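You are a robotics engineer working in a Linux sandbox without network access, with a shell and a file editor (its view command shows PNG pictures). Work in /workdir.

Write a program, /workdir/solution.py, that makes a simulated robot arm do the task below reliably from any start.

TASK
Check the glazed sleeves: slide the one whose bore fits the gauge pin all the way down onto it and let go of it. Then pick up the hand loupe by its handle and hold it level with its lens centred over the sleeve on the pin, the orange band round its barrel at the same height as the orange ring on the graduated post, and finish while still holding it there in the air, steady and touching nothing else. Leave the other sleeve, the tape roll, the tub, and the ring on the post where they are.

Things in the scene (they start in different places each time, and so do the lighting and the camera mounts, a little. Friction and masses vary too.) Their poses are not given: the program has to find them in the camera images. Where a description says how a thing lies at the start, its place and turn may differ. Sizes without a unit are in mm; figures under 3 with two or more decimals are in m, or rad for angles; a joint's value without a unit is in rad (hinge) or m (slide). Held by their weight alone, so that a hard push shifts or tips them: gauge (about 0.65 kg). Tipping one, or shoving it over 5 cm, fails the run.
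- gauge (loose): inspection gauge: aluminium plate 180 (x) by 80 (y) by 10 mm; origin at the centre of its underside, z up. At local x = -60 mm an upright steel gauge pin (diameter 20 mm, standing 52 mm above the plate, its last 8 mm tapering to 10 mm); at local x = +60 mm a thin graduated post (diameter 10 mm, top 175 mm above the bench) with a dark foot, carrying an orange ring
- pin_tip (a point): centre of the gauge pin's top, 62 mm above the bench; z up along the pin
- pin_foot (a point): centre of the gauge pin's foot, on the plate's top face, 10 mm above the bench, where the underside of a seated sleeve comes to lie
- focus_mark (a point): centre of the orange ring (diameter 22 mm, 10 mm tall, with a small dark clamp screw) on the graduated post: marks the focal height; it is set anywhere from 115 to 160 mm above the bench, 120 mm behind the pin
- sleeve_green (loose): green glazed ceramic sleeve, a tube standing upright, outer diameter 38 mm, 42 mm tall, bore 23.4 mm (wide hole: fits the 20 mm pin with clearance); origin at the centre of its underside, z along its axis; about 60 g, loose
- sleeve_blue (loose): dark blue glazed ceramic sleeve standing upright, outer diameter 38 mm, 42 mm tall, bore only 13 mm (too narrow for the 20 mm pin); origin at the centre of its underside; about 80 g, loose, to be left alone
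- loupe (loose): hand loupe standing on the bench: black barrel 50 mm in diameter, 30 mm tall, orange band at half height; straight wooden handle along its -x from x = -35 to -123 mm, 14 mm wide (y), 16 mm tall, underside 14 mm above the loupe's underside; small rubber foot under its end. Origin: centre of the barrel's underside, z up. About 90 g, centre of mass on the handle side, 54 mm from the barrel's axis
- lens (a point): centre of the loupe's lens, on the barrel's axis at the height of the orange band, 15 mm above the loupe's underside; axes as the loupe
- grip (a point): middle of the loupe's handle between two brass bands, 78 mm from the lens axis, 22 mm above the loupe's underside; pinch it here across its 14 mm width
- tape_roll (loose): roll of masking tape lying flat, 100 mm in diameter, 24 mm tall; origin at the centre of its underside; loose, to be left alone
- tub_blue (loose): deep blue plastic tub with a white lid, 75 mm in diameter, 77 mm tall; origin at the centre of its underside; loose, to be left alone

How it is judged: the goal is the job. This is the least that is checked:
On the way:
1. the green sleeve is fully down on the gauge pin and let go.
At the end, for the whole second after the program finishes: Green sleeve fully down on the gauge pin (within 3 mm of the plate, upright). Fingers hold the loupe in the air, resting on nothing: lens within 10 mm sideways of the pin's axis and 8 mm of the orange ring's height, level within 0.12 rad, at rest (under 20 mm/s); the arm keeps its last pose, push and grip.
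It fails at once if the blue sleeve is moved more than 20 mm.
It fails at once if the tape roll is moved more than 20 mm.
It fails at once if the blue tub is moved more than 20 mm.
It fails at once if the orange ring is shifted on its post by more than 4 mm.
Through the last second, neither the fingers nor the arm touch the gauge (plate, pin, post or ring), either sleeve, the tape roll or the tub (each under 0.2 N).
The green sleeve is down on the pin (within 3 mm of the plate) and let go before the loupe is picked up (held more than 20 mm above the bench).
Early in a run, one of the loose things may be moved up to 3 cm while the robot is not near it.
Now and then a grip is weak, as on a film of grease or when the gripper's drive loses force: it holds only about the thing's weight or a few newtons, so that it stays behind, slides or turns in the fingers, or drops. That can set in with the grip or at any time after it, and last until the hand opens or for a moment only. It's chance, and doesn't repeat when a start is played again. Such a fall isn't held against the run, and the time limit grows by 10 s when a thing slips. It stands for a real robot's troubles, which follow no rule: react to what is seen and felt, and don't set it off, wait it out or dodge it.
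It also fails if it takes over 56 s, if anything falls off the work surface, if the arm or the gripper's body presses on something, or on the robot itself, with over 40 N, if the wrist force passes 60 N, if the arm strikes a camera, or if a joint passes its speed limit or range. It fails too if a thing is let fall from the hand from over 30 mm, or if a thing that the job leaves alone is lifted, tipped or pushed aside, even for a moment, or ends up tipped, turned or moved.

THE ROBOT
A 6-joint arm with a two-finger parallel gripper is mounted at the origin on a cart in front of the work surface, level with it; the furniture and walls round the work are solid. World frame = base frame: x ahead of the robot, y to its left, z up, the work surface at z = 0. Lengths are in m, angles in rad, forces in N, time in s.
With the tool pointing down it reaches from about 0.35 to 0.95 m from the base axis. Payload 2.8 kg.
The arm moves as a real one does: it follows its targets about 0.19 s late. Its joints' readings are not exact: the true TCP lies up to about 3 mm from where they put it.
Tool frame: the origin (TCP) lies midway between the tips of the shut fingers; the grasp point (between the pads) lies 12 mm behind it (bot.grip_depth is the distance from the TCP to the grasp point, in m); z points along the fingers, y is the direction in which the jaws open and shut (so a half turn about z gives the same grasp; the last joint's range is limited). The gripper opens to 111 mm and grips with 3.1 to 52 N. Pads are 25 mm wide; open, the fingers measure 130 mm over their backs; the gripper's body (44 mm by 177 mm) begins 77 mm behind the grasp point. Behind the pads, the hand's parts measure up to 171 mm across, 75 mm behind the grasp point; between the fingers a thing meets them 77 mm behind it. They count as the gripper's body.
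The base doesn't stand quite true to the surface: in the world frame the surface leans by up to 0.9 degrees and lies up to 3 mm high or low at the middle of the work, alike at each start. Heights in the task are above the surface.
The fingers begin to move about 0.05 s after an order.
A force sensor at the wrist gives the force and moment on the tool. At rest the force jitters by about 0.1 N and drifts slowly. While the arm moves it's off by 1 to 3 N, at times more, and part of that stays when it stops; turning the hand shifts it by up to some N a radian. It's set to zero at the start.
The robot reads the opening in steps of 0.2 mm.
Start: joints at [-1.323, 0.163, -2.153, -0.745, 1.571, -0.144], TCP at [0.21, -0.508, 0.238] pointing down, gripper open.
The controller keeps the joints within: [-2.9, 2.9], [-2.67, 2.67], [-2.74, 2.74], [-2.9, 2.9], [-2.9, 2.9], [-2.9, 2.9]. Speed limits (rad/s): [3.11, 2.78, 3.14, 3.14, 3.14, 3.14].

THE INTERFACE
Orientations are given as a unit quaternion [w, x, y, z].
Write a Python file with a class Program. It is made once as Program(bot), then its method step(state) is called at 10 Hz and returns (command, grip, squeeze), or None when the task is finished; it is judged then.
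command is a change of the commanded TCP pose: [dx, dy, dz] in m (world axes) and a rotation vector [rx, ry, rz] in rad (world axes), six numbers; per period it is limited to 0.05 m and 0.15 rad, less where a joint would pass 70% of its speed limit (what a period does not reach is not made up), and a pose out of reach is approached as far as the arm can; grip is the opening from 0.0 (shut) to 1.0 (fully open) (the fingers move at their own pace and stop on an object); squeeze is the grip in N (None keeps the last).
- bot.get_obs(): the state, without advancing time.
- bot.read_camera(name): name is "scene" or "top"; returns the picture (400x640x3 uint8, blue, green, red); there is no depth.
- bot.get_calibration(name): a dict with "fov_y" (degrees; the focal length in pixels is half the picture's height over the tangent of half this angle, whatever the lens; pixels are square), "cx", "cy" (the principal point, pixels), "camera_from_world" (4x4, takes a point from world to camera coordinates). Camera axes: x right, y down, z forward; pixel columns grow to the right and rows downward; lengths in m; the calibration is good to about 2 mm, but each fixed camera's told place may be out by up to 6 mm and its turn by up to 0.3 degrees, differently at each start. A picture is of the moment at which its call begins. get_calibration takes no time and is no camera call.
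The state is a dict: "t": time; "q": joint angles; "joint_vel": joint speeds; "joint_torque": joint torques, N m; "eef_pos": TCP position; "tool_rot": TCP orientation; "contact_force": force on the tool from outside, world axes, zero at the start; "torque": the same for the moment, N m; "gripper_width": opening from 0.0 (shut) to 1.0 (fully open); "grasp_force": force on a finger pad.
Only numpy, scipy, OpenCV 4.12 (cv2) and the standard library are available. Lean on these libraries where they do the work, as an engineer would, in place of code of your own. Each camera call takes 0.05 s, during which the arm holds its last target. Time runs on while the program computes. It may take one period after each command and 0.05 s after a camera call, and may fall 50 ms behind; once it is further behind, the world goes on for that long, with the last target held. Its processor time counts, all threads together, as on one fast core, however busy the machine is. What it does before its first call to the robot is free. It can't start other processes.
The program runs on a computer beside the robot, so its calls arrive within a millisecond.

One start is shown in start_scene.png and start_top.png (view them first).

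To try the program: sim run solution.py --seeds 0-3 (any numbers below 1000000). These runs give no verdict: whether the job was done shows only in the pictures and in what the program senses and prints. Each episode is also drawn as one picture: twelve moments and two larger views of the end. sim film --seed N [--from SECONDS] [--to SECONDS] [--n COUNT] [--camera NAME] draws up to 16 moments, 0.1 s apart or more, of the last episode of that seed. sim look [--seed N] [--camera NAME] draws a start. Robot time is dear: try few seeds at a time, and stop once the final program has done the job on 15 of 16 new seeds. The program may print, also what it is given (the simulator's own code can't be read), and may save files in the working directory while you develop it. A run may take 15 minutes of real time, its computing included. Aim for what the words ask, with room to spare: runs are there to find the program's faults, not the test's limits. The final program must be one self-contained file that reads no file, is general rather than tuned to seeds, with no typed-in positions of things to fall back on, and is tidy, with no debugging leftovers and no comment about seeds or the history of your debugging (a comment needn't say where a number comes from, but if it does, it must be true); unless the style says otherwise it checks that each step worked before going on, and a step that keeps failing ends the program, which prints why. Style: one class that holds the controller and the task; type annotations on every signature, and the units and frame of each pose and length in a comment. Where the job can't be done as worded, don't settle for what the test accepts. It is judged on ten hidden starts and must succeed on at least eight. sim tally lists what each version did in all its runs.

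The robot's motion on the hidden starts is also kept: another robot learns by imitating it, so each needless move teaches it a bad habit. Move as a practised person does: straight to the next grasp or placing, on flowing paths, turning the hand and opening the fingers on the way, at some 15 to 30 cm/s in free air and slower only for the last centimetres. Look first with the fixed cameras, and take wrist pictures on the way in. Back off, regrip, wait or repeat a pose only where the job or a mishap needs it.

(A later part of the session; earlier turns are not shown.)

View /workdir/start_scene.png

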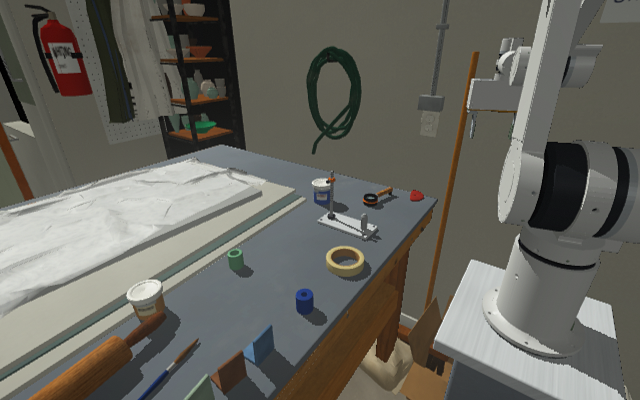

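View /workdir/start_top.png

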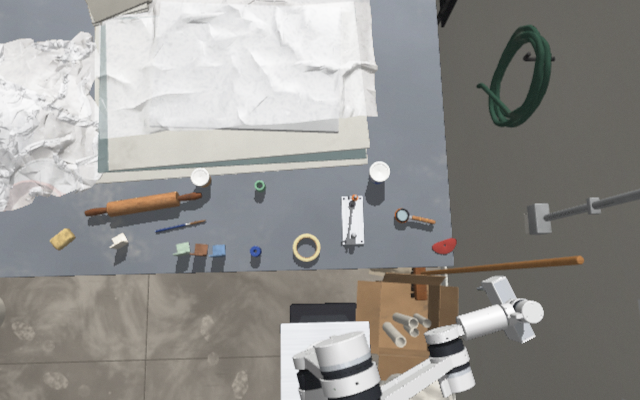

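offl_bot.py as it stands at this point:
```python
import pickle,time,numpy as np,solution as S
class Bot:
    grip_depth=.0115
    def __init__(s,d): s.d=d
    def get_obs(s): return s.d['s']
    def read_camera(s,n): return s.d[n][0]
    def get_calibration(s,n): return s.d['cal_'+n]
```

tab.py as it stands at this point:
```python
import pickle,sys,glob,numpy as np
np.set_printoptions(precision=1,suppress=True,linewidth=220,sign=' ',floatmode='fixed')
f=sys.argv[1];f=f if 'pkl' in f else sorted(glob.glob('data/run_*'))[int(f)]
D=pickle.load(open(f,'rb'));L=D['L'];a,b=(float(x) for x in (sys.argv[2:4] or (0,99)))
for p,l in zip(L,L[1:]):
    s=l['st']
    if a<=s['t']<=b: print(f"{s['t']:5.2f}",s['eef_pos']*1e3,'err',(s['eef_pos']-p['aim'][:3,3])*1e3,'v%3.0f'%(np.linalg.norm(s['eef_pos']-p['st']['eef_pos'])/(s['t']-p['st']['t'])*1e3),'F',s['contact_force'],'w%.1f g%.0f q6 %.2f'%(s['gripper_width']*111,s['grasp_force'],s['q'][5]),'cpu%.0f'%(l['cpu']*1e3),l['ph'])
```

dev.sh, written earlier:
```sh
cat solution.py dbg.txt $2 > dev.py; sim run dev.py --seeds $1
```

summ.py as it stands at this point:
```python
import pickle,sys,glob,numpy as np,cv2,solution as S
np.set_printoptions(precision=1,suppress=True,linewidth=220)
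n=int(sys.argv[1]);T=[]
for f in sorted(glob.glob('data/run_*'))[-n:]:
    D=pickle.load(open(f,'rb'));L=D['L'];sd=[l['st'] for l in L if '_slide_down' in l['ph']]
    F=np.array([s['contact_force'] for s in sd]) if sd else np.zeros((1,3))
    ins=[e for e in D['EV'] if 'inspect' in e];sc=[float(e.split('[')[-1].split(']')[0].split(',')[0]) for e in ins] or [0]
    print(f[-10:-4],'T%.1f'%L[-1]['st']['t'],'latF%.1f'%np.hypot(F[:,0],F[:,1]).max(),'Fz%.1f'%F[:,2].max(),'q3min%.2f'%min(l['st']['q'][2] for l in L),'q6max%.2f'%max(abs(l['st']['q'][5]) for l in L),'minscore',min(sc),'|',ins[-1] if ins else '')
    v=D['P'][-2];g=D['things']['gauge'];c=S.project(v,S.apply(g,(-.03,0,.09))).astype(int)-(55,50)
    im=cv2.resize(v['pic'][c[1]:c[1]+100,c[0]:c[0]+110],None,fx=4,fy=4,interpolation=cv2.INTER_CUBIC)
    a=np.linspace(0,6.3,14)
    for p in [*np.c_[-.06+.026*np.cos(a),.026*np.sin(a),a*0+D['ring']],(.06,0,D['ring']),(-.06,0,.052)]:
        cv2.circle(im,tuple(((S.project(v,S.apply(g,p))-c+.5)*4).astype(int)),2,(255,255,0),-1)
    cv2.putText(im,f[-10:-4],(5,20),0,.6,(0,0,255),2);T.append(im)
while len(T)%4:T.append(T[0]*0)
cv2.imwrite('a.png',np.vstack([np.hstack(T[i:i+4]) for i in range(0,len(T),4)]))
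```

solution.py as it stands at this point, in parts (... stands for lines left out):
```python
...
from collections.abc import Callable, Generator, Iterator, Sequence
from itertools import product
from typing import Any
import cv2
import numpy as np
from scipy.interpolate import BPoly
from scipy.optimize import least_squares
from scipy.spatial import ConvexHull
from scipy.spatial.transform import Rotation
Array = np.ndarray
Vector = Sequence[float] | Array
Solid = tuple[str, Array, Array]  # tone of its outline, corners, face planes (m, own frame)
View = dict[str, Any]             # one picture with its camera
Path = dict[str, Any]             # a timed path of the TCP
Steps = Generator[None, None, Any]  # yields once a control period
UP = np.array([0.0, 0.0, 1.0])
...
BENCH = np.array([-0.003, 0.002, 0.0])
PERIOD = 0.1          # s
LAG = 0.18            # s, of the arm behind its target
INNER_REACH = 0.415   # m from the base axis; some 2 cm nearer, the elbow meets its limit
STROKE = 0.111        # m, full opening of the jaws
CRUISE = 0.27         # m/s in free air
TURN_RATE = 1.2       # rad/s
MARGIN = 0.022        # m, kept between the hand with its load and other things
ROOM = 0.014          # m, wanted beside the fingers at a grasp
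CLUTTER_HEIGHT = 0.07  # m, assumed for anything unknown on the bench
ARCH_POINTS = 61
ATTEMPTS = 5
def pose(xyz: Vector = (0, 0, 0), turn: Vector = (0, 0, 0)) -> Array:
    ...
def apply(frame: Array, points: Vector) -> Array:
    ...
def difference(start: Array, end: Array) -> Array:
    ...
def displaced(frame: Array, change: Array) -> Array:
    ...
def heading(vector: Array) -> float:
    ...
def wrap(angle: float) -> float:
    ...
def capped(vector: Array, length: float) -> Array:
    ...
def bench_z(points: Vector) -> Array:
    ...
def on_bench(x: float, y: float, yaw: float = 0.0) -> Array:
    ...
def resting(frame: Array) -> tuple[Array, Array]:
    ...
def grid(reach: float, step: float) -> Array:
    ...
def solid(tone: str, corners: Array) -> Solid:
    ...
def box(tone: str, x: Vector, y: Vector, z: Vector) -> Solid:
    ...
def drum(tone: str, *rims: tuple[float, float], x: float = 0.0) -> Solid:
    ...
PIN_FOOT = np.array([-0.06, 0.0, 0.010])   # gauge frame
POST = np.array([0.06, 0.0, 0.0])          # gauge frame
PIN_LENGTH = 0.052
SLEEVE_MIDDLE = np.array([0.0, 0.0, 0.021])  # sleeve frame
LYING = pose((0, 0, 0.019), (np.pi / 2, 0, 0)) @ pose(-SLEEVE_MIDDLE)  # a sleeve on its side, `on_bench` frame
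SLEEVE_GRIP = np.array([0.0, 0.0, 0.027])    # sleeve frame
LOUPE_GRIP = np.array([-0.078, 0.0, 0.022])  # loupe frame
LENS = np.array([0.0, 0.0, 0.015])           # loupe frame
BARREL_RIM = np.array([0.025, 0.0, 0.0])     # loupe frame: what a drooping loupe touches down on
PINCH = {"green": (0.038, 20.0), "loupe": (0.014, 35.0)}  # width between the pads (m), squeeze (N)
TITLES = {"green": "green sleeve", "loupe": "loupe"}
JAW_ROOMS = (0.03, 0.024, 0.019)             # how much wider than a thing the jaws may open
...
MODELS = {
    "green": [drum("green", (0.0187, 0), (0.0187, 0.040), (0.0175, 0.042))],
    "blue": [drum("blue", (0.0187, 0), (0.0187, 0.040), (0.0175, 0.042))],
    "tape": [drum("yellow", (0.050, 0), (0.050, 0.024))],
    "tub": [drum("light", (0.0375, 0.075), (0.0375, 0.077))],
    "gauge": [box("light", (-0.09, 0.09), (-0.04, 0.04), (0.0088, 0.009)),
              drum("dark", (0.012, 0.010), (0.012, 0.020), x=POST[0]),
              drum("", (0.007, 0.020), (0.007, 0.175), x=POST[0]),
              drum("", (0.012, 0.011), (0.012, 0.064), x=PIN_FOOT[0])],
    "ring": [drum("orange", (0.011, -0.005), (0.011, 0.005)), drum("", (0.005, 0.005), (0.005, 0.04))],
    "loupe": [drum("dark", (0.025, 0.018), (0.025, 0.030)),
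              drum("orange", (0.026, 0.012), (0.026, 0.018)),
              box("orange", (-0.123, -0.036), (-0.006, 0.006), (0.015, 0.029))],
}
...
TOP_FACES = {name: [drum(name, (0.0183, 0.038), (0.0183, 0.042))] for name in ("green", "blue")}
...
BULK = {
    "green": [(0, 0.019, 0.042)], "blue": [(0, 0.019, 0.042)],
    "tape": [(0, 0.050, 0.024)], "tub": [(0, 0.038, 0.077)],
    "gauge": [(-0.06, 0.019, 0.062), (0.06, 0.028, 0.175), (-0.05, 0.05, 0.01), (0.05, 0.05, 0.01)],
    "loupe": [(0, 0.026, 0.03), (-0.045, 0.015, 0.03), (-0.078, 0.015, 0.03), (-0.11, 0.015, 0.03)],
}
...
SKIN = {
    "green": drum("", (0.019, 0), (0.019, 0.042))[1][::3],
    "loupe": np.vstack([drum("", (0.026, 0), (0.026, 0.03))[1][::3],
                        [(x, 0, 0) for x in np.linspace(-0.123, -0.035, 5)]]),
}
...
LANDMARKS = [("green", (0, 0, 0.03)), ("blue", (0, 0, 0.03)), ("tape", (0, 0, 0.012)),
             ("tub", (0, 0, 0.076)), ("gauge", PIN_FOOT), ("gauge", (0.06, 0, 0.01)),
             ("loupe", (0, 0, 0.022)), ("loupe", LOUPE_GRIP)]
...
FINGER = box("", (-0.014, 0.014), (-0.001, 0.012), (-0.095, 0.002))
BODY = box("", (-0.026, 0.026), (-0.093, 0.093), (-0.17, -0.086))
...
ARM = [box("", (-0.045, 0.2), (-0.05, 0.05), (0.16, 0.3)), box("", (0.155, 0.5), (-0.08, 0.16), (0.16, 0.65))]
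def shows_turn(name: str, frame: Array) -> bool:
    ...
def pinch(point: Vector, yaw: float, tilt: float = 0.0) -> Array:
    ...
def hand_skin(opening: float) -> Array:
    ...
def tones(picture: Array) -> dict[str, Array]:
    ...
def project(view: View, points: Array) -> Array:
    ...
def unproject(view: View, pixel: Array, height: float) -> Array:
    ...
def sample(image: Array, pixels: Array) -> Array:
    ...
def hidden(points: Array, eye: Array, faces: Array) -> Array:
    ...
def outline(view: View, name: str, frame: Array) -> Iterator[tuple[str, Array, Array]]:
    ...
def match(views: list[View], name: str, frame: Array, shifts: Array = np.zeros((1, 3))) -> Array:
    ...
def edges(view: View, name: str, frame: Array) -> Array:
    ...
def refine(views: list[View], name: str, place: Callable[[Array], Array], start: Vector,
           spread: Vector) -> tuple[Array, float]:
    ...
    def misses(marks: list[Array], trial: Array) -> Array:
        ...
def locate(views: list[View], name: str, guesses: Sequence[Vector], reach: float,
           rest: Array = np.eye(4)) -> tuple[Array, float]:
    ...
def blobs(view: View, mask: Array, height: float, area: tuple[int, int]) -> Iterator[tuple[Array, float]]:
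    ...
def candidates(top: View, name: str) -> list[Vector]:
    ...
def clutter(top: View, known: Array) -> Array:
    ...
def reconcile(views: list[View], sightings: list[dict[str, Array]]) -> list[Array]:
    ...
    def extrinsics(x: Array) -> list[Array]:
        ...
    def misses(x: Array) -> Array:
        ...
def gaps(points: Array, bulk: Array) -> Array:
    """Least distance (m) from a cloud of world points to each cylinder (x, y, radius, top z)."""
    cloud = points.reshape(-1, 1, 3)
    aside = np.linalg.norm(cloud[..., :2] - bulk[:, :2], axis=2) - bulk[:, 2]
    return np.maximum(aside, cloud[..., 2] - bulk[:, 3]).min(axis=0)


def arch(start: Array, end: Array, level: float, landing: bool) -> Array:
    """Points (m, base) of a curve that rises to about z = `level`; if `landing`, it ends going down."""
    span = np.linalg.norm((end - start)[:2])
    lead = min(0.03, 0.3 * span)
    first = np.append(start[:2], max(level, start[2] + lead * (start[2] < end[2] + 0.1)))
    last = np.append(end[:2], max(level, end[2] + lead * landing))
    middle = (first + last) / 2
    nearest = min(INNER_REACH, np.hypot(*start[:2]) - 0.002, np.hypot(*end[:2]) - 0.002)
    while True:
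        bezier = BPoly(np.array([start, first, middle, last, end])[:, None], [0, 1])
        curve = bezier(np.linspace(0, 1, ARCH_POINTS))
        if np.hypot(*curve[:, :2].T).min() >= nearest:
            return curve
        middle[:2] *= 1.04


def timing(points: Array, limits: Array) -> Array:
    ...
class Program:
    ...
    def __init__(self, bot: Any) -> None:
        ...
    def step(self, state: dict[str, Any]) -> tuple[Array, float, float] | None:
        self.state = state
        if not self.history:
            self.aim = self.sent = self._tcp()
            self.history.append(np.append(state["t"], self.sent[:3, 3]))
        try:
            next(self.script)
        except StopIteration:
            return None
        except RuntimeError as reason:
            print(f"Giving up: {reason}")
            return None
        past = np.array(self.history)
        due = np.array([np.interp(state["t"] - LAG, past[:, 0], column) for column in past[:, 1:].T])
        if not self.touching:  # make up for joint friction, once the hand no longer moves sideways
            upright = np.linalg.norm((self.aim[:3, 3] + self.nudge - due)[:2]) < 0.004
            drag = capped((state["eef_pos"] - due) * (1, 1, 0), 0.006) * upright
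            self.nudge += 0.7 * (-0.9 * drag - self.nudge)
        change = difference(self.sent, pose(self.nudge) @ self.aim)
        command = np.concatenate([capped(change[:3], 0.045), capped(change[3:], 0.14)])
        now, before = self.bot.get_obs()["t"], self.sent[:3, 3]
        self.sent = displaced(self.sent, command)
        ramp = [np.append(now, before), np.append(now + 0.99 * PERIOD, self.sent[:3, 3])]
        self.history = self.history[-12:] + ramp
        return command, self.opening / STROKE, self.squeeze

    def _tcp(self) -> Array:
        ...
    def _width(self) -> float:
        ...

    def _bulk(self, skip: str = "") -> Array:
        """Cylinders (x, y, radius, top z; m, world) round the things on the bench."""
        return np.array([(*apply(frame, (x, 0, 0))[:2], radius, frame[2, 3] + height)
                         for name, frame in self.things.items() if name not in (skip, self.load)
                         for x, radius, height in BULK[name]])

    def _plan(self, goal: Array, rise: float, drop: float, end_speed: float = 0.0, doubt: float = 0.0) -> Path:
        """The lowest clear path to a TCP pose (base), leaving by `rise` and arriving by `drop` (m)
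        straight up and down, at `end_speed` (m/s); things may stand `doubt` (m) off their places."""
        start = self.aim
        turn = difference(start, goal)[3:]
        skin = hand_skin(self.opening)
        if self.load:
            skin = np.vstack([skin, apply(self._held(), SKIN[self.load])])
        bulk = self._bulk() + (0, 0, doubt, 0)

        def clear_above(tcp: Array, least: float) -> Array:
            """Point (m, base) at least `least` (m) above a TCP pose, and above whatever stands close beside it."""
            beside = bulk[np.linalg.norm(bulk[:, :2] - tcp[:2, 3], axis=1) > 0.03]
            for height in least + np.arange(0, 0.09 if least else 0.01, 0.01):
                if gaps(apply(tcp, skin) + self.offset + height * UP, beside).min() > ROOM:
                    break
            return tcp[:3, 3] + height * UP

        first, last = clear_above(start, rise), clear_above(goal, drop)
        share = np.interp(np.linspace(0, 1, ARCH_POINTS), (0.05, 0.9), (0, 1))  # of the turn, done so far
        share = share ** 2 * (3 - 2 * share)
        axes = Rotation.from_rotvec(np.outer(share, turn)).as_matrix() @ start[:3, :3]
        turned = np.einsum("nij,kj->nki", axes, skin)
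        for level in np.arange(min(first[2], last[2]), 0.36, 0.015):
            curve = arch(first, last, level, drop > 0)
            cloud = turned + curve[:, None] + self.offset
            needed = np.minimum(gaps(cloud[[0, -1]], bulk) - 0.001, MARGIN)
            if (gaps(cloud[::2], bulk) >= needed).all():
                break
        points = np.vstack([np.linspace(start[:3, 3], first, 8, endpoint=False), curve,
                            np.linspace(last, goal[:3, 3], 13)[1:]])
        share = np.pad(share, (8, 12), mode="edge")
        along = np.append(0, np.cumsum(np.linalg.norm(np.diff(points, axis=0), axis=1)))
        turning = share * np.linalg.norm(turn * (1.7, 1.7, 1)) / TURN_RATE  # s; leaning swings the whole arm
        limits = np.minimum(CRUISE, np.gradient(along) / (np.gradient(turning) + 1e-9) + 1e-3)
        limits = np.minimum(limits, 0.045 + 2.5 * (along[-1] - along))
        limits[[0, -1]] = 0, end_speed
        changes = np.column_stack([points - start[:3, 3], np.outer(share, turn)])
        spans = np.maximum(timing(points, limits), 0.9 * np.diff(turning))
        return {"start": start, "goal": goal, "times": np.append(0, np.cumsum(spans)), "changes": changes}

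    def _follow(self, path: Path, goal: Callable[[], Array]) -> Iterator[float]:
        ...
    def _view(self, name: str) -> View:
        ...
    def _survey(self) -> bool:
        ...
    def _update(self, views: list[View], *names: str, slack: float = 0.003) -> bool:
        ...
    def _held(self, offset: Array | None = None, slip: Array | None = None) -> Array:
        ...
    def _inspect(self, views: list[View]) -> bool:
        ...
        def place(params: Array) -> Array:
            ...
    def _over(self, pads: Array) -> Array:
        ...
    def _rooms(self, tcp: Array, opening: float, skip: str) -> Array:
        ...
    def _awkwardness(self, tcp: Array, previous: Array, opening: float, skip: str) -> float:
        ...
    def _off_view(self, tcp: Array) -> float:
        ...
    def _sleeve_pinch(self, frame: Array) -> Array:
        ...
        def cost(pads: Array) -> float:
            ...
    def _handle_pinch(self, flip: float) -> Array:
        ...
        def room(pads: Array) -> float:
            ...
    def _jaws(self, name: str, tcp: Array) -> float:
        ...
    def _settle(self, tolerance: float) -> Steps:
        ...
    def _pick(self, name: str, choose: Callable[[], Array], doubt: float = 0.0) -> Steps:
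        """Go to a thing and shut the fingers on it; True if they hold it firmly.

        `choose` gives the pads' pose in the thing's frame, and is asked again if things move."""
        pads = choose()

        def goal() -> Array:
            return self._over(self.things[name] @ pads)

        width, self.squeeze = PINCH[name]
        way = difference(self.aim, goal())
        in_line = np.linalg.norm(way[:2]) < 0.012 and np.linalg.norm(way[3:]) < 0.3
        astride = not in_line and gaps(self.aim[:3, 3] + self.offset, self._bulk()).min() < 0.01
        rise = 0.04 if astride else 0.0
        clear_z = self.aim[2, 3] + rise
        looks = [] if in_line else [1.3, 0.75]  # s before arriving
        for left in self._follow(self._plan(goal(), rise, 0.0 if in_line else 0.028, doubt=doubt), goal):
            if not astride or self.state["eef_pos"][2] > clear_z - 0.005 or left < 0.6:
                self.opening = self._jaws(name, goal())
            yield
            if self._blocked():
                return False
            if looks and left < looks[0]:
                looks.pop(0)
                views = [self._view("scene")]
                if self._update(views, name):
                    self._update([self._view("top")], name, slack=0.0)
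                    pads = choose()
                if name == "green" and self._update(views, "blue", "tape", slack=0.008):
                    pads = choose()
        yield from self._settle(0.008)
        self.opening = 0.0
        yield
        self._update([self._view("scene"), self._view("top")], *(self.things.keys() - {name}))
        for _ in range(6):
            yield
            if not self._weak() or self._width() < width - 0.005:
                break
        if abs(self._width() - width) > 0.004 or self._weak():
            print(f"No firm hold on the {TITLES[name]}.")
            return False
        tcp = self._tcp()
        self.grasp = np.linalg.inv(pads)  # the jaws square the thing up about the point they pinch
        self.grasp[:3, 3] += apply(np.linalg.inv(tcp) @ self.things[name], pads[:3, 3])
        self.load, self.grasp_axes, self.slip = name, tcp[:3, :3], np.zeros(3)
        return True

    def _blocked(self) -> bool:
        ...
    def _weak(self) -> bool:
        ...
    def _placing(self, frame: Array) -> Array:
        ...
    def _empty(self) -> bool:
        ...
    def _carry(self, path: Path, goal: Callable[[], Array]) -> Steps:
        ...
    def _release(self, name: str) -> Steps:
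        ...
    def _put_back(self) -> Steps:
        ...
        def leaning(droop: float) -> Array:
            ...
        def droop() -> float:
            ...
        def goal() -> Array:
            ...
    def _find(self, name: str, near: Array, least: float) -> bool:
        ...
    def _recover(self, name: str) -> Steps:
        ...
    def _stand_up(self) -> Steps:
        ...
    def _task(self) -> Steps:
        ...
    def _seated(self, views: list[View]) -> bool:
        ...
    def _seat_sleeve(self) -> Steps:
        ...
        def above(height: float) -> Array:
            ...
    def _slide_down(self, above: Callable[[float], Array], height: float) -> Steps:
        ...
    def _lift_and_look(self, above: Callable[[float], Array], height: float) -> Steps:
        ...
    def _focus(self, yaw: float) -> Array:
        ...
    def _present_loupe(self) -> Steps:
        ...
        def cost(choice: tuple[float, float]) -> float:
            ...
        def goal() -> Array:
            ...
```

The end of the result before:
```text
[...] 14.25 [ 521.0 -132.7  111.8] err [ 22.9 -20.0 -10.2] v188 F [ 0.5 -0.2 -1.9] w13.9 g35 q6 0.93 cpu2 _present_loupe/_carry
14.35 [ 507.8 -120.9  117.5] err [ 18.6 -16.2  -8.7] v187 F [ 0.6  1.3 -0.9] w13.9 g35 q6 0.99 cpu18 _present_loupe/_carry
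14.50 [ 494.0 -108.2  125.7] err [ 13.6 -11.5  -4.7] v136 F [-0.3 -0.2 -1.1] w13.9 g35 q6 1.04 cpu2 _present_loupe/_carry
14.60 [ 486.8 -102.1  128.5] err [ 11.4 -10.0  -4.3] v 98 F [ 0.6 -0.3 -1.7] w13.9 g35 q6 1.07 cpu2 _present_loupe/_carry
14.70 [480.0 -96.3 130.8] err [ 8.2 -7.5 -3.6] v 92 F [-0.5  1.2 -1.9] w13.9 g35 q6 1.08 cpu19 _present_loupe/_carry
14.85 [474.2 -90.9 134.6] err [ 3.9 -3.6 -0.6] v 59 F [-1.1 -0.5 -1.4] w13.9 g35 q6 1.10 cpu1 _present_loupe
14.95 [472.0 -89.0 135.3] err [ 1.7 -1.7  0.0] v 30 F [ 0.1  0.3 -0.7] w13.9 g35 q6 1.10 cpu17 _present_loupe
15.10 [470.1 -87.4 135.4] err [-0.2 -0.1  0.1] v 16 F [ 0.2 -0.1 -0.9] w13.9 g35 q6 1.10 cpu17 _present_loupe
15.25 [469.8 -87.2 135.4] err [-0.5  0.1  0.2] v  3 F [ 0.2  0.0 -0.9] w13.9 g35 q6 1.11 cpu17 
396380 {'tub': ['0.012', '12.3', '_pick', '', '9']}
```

```bash
cd /workdir; cat > t10.py <<'E'
import pickle,time,glob,numpy as np,solution as S
from offl_bot import Bot
from itertools import product
rng=np.random.default_rng(1);R=[]
for f in sorted(glob.glob('data/p_*')):
    d=pickle.load(open(f,'rb'));p=S.Program(Bot(d));p.state=d['s'];p.aim=p._tcp();p._survey()
    a=rng.uniform(0,6.3);p.things['loupe']=S.pose((.025*np.cos(a),.025*np.sin(a),0))@p.things['loupe'];row=[]
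    def leg(goal,rise,drop,**k):
        t=time.process_time();P=p._plan(goal,rise,drop,**k);t=time.process_time()-t
        sk=S.hand_skin(p.opening)
        if p.load: sk=np.vstack([sk,S.apply(p._held(),S.SKIN[p.load])])
        C=np.array([S.apply(S.displaced(P['start'],c),sk) for c in P['changes']])
        B=np.array([(*S.apply(p.things[n],(S.BULK[n][i][0],0,0))[:2],*S.BULK[n][i][1:]) for n,i in(('blue',0),('tape',0),('tub',0),('gauge',1))])
        row.extend([(P['changes'][:,2].max()+P['start'][2,3])*1e3,P['times'][-1]*10,S.gaps(C,B).min()*1e3,t*1e3]);p.aim=goal
    def take(n,pads): p.load=n;p.grasp=np.linalg.inv(p._over(p.things[n]@pads))@p.things[n];p.opening=S.PINCH[n][0]
    pads=p._sleeve_pinch(p.things['green']);leg(p._over(p.things['green']@pads),0,.028,doubt=.03);take('green',pads)
    seat=p.things['gauge']@S.pose(S.PIN_FOOT);pd=p._sleeve_pinch(seat);leg(S.pose(.058*S.UP)@p._over(seat@pd),.018,.012,end_speed=.04)
    p.aim=p._over(seat@pd);p.load='';p.things['green']=seat;p.opening=.057
    got={}
    def pick(n,ch,doubt=0):
        pads=ch();g=p._over(p.things[n]@pads);got['o']=p._jaws(n,g);got['x']=pads[0,3];p.opening=got['o'];leg(g,.04,.028);take(n,pads);return True;yield
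    def carry(path,goal): p.aim=path['start'];leg(path['goal'],.015,0);return False;yield
    p._pick=pick;p._carry=carry;list(p._present_loupe());R.append(row+[got['o']*1e3,got['x']*1e3,np.hypot(*p.aim[:2,3])*1e3])
np.set_printoptions(linewidth=200,suppress=True);R=np.array(R).round().astype(int)
print('per leg: peak z, time x10, least gap, cpu ms ... opening, grip x, end radius');print(R.min(0));print(R.mean(0).round().astype(int));print(R.max(0));print(R[(R[:,[2,6,10,14]].min(1)<13)])
E
python t10.py; python - <<'E'
s=open('solution.py').read()
def rep(a,b):
    global s
    assert s.count(a)==1,a
    s=s.replace(a,b)
rep('''level: float, landing: bool) -> Array:
    """Points (m, base) of a curve that rises to about z = `level`; if `landing`, it ends going down."""''','''level: float, landing: bool, squareness: int) -> Array:
    """Points (m, base) of a curve that rises to about z = `level`; if `landing`, it ends going down.

    The greater `squareness`, the more steeply it climbs and descends."""''')
rep('[start, first, middle, last, end]','[start, *[first] * squareness, middle, *[last] * squareness, end]')
rep('''        bezier = BPoly(np.array([start, *[first] * squareness, middle, *[last] * squareness, end])[:, None], [0, 1])
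        curve = bezier(np.linspace(0, 1, ARCH_POINTS))
''','''        controls = np.array([start, *[first] * squareness, middle, *[last] * squareness, end])
        curve = BPoly(controls[:, None], [0, 1])(np.linspace(0, 1, ARCH_POINTS))
''')
rep('''        for level in np.arange(min(first[2], last[2]), 0.36, 0.015):
            curve = arch(first, last, level, drop > 0)
            cloud = turned + curve[:, None] + self.offset
            needed = np.minimum(gaps(cloud[[0, -1]], bulk) - 0.001, MARGIN)
            if (gaps(cloud[::2], bulk) >= needed).all():
                break
''','''        needed = np.minimum(gaps(turned[[0, -1]] + np.array([[first], [last]]), bulk) - 0.002, MARGIN)

        def lowest(squareness: int) -> Array:
            for level in np.arange(min(first[2], last[2]), 0.36, 0.015):
                trial = arch(first, last, level, drop > 0, squareness)
                if (gaps(turned[::2] + trial[::2, None], bulk) >= needed).all():
                    break
            return trial

        curve = min(lowest(1), lowest(3), key=lambda trial: np.linalg.norm(np.diff(trial, axis=0), axis=1).sum())
''')
rep('"nij,kj->nki", axes, skin)','"nij,kj->nki", axes, skin) + self.offset')
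rep('''    aside = np.linalg.norm(cloud[..., :2] - bulk[:, :2], axis=2) - bulk[:, 2]
''','''    aside = np.hypot(cloud[..., 0] - bulk[:, 0], cloud[..., 1] - bulk[:, 1]) - bulk[:, 2]
''')
rep('The lowest clear path','A short, clear path')
open('solution.py','w').write(s)
E
python t10.py
```

```text
per leg: peak z, time x10, least gap, cpu ms ... opening, grip x, end radius
[ 238   36   10    2  105   14   20    2   80   20   18    2  112   15   18    2   33 -106  403]
[241  42  37   5 105  20  39   2 106  25  28   4 136  20  37   3  44 -79 494]
[333  46  71  16 112  30  50   6 218  31  47  10 214  33  67  11  44 -78 598]
[[238  43  10   2 105  21  27   2 127  24  20   5 140  19  22   2  44 -78 510]]
per leg: peak z, time x10, least gap, cpu ms ... opening, grip x, end radius
[ 238   36   10    2  105   14   20    2   80   20   18    2  112   15   18    2   33 -106  403]
[238  42  37   5 105  20  39   2 105  25  28   3 136  20  37   3  44 -79 494]
[240  46  71  22 112  30  50   5 218  31  47   9 214  33  67  11  44 -78 598]
[[238  43  10   3 105  21  27   2 127  24  20   5 140  19  22   2  44 -78 510]]
```

```bash
cd /workdir; sed -i 's/self.nudge += 0.7 \* (-0.9 \* drag - self.nudge)/self.nudge += 0.7 * (-0.5 * drag - self.nudge)/' solution.py; sh dev.sh 506 | grep -v drawn;  sh dev.sh 8-9 | grep -v drawn; python t8.py 3; python summ.py 3; python - <<'E'
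import pickle,glob,numpy as np
for f in sorted(glob.glob('data/run_*'))[-8:]:
    L=pickle.load(open(f,'rb'))['L'];e=lambda i:np.linalg.norm((L[i]['st']['eef_pos']-L[i-1]['aim'][:3,3])[:2])*1e3
    g=[i for i in range(1,len(L)) if L[i]['load'] and not L[i-1]['load']];sd=[i for i,l in enumerate(L) if 'slide' in l['ph']]
    print(f[-10:-4],'grasp',[round(max(e(j) for j in range(i-5,i)),1).item() for i in g],'pin',round(max(e(i) for i in sd[3:10]),1),'peak after sleeve',round(max(l['st']['eef_pos'][2] for l in L[sd[-1]:g[-1]]),3))
E
```

```text
seed 506: ran (16.68 s, 0.28 s of it while the program computed)
  peaks (forces smoothed over 0.04 s; joint_speed as a share of its limit): {'wrist_N': 5.47, 'joint_speed': 0.38}
  printed:
    The sleeve is seated and the loupe is held 140 mm above the bench.
    /workdir/data/run_1799217062117152295.pkl
    0.05 survey True {'green': [649.0, 276.0], 'blue': [402.0, 236.0], 'tape': [465.0, 102.0], 'tub': [723.0, -245.0], 'gauge': [522.0, -37.0], 'loupe': [589.0, -194.0]} ring 140.2
    4.90 MOVED loupe [24.1 -6.8  0.  -0.   0.   0.6] [-11.6] [82.9]
1 run
seed 8: ran (16.68 s, 0.18 s of it while the program computed)
  peaks (forces smoothed over 0.04 s; joint_speed as a share of its limit): {'wrist_N': 9.87, 'joint_speed': 0.36}
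  printed:
    The sleeve is seated and the loupe is held 154 mm above the bench.
    /workdir/data/run_1799217108854527999.pkl
    0.05 survey True {'green': [393.0, 228.0], 'blue': [565.0, 318.0], 'tape': [404.0, 5.0], 'tub': [704.0, -266.0], 'gauge': [577.0, 99.0], 'loupe': [497.0, -362.0]} ring 153.6
    3.03 MOVED green [16.4  4.3  0.   0.   0.  -0. ] [5.5] [98.4]
    3.08 MOVED green [ 0.1  0.2  0.   0.   0.  -0. ] [100.] [100.]
seed 9: ran (17.02 s, 0.17 s of it while the program computed)
  peaks (forces smoothed over 0.04 s; joint_speed as a share of its limit): {'wrist_N': 7.99, 'joint_speed': 0.33}
  printed:
    The sleeve is seated and the loupe is held 128 mm above the bench.
    /workdir/data/run_1799217113091786603.pkl
    0.05 survey True {'green': [521.0, 378.0], 'blue': [413.0, 231.0], 'tape': [440.0, 31.0], 'tub': [737.0, -241.0], 'gauge': [561.0, -160.0], 'loupe': [627.0, -327.0]} ring 128.0
    3.62 MOVED green [-12.9  19.6  -0.   -0.    0.    0. ] [-1.] [100.]
    3.67 MOVED green [-0.2 -0.1 -0.   0.   0.  -0. ] [99.9] [99.9]
2 run
152295 {'tub': ['0.012', '12.3', '_pick', '', '9']}
527999 {}
786603 {}
152295 T15.2 latF2.1 Fz0.6 q3min-2.54 q6max1.11 minscore 0.9 | 15.23 inspect loupe True off [-1.3  3.8] slip [  0.1  -0.1 -19.8] [0.96]
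527999 T15.2 latF1.7 Fz1.1 q3min-2.65 q6max1.33 minscore 0.81 | 15.23 inspect loupe True off [2.1 2. ] slip [ 0.1  0.1 -3.1] [0.81]
786603 T15.6 latF1.8 Fz-0.1 q3min-2.60 q6max1.84 minscore 0.85 | 15.57 inspect loupe True off [2.7 2.7] slip [ 0.5 -0.  -0.5] [0.94]
244568 grasp [1.1, 1.8] pin 2.5 peak after sleeve 0.082
602820 grasp [1.9, 2.6] pin 3.3 peak after sleeve 0.091
369391 grasp [1.6, 2.8] pin 3.8 peak after sleeve 0.138
540004 grasp [3.8, 4.4, 2.4] pin 1.9 peak after sleeve 0.228
396380 grasp [3.8, 4.0] pin 1.9 peak after sleeve 0.233
152295 grasp [3.9, 1.0] pin 1.1 peak after sleeve 0.233
527999 grasp [1.1, 1.1] pin 2.6 peak after sleeve 0.085
786603 grasp [1.4, 1.0] pin 2.5 peak after sleeve 0.092
```

```bash
cd /workdir; python - <<'E'
s=open('solution.py').read()
def rep(a,b):
    global s
    assert s.count(a)==1,a
    s=s.replace(a,b)
rep('''end_speed: float = 0.0, doubt: float = 0.0) -> Path:''','''end_speed: float = 0.0, doubt: float = 0.0,
              opening: float | None = None) -> Path:''')
rep('''things may stand `doubt` (m) off their places."""''','''things may stand `doubt` (m) off their places.
        `opening` (m) is that of the jaws on the way, if it is to change."""''')
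rep('''        skin = hand_skin(self.opening)
''','''        skin = hand_skin(opening or self.opening)
''')
rep('''        for left in self._follow(self._plan(goal(), rise, 0.0 if in_line else 0.028, doubt=doubt), goal):
''','''        path = self._plan(goal(), rise, 0.0 if in_line else 0.028, doubt=doubt, opening=self._jaws(name, goal()))
        for left in self._follow(path, goal):
''')
open('solution.py','w').write(s)
E
sed -i 's/^VERB=1//' fA.txt; sh dev.sh 506 | grep -v drawn; python t8.py 1;  python tab.py -1 | awk '{print}' | sed -n '95,115p' | cut -c1-40; sh dev.sh 2 fA.txt; python summ.py 2; awk 'length>120' solution.py; python -m pyflakes solution.py 2>&1 | head
```

```text
seed 506: ran (19.25 s, 0.5 s of it while the program computed)
  peaks (forces smoothed over 0.04 s; joint_speed as a share of its limit): {'wrist_N': 8.18, 'joint_speed': 0.26}
  printed:
    The grip on the loupe has slipped or weakened.
    The sleeve is seated and the loupe is held 140 mm above the bench.
    /workdir/data/run_1799217172561943401.pkl
    0.05 survey True {'green': [649.0, 276.0], 'blue': [402.0, 236.0], 'tape': [465.0, 102.0], 'tub': [723.0, -245.0], 'gauge': [522.0, -37.0], 'loupe': [589.0, -194.0]} ring 140.2
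    5.00 MOVED loupe [24.1 -6.8  0.  -0.   0.   0.1] [-11.6] [83.]
    13.13 WEAK loupe 23.3
    14.63 find loupe True [ 615.4 -200.9   -1.8] up 1.0 [0.98, 0.0]
1 run
943401 {'tub': ['0.011', '14.9', '_pick', '', '9']}
10.58 [468.0 -40.8  88.8] err [-17.9  21
10.68 [477.9 -51.0 103.9] err [-24.6  29
10.78 [491.5 -66.0 116.1] err [-28.2  34
10.88 [507.3 -84.1 124.8] err [-30.0  36
10.98 [ 524.9 -103.7  133.3] err [-30.1 
11.08 [ 542.7 -123.9  138.5] err [-30.0 
11.18 [ 560.0 -144.1  139.9] err [-30.0 
11.28 [ 577.3 -164.2  139.5] err [-28.3 
11.43 [ 599.0 -190.0  136.1] err [-23.7 
11.53 [ 612.0 -204.7  133.9] err [-21.1 
11.63 [ 624.8 -219.2  129.5] err [-15.6 
11.73 [ 634.1 -230.4  122.0] err [-9.2 1
11.83 [ 638.9 -237.0  111.4] err [-4.5  
11.93 [ 641.5 -240.3   98.4] err [-2.0  
12.08 [ 642.8 -242.4   75.9] err [-0.6  
12.18 [ 644.0 -243.5   62.0] err [ 0.6 -
12.28 [ 643.7 -243.4   46.7] err [ 0.3 -
12.38 [ 643.5 -243.3   33.9] err [ 0.1 -
12.48 [ 643.5 -243.3   24.1] err [ 0.1 -
12.58 [ 643.5 -243.3   17.5] err [ 0.1 -
12.68 [ 643.8 -243.5   13.8] err [ 0.4 -
seed 2: ran (23.7 s, 0.55 s of it while the program computed)
  peaks (forces smoothed over 0.04 s; joint_speed as a share of its limit): {'wrist_N': 8.34, 'joint_speed': 0.4}
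  printed:
    The grip on the green sleeve has slipped or weakened.
    The grip on the loupe has slipped or weakened.
    The sleeve is seated and the loupe is held 142 mm above the bench.
    /workdir/data/run_1799217242293608629.pkl
    0.05 survey True {'green': [556.0, 339.0], 'blue': [458.0, 223.0], 'tape': [430.0, 52.0], 'tub': [725.0, -228.0], 'gauge': [536.0, -120.0], 'loupe': [556.0, -275.0]} ring 141.6
    4.99 MOVED loupe [ 9.4 27.   0.  -0.   0.   2.3] [1.9] [72.3]
    5.20 WEAK green 0.0
    6.25 find green True [556.8 341.1  -1.9] up 1.0 [0.96, 0.0]
    15.62 WEAK loupe 3.1
    17.18 find loupe True [ 564.1 -247.1   -1.9] up 1.0 [0.97, 0.0]
seed 2 drawn, picture: /workdir/pics/film_81_2.png
1 run
943401 T17.8 latF1.1 Fz0.4 q3min-2.54 q6max1.11 minscore 0.66 | 17.80 inspect loupe True off [-0.7  2.8] slip [-0.   0.1 -8.6] [0.96]
608629 T22.2 latF1.0 Fz0.1 q3min-2.60 q6max1.09 minscore 0.84 | 22.25 inspect loupe True off [1.6 3.1] slip [ -0.    0.2 -11.4] [0.94]
```

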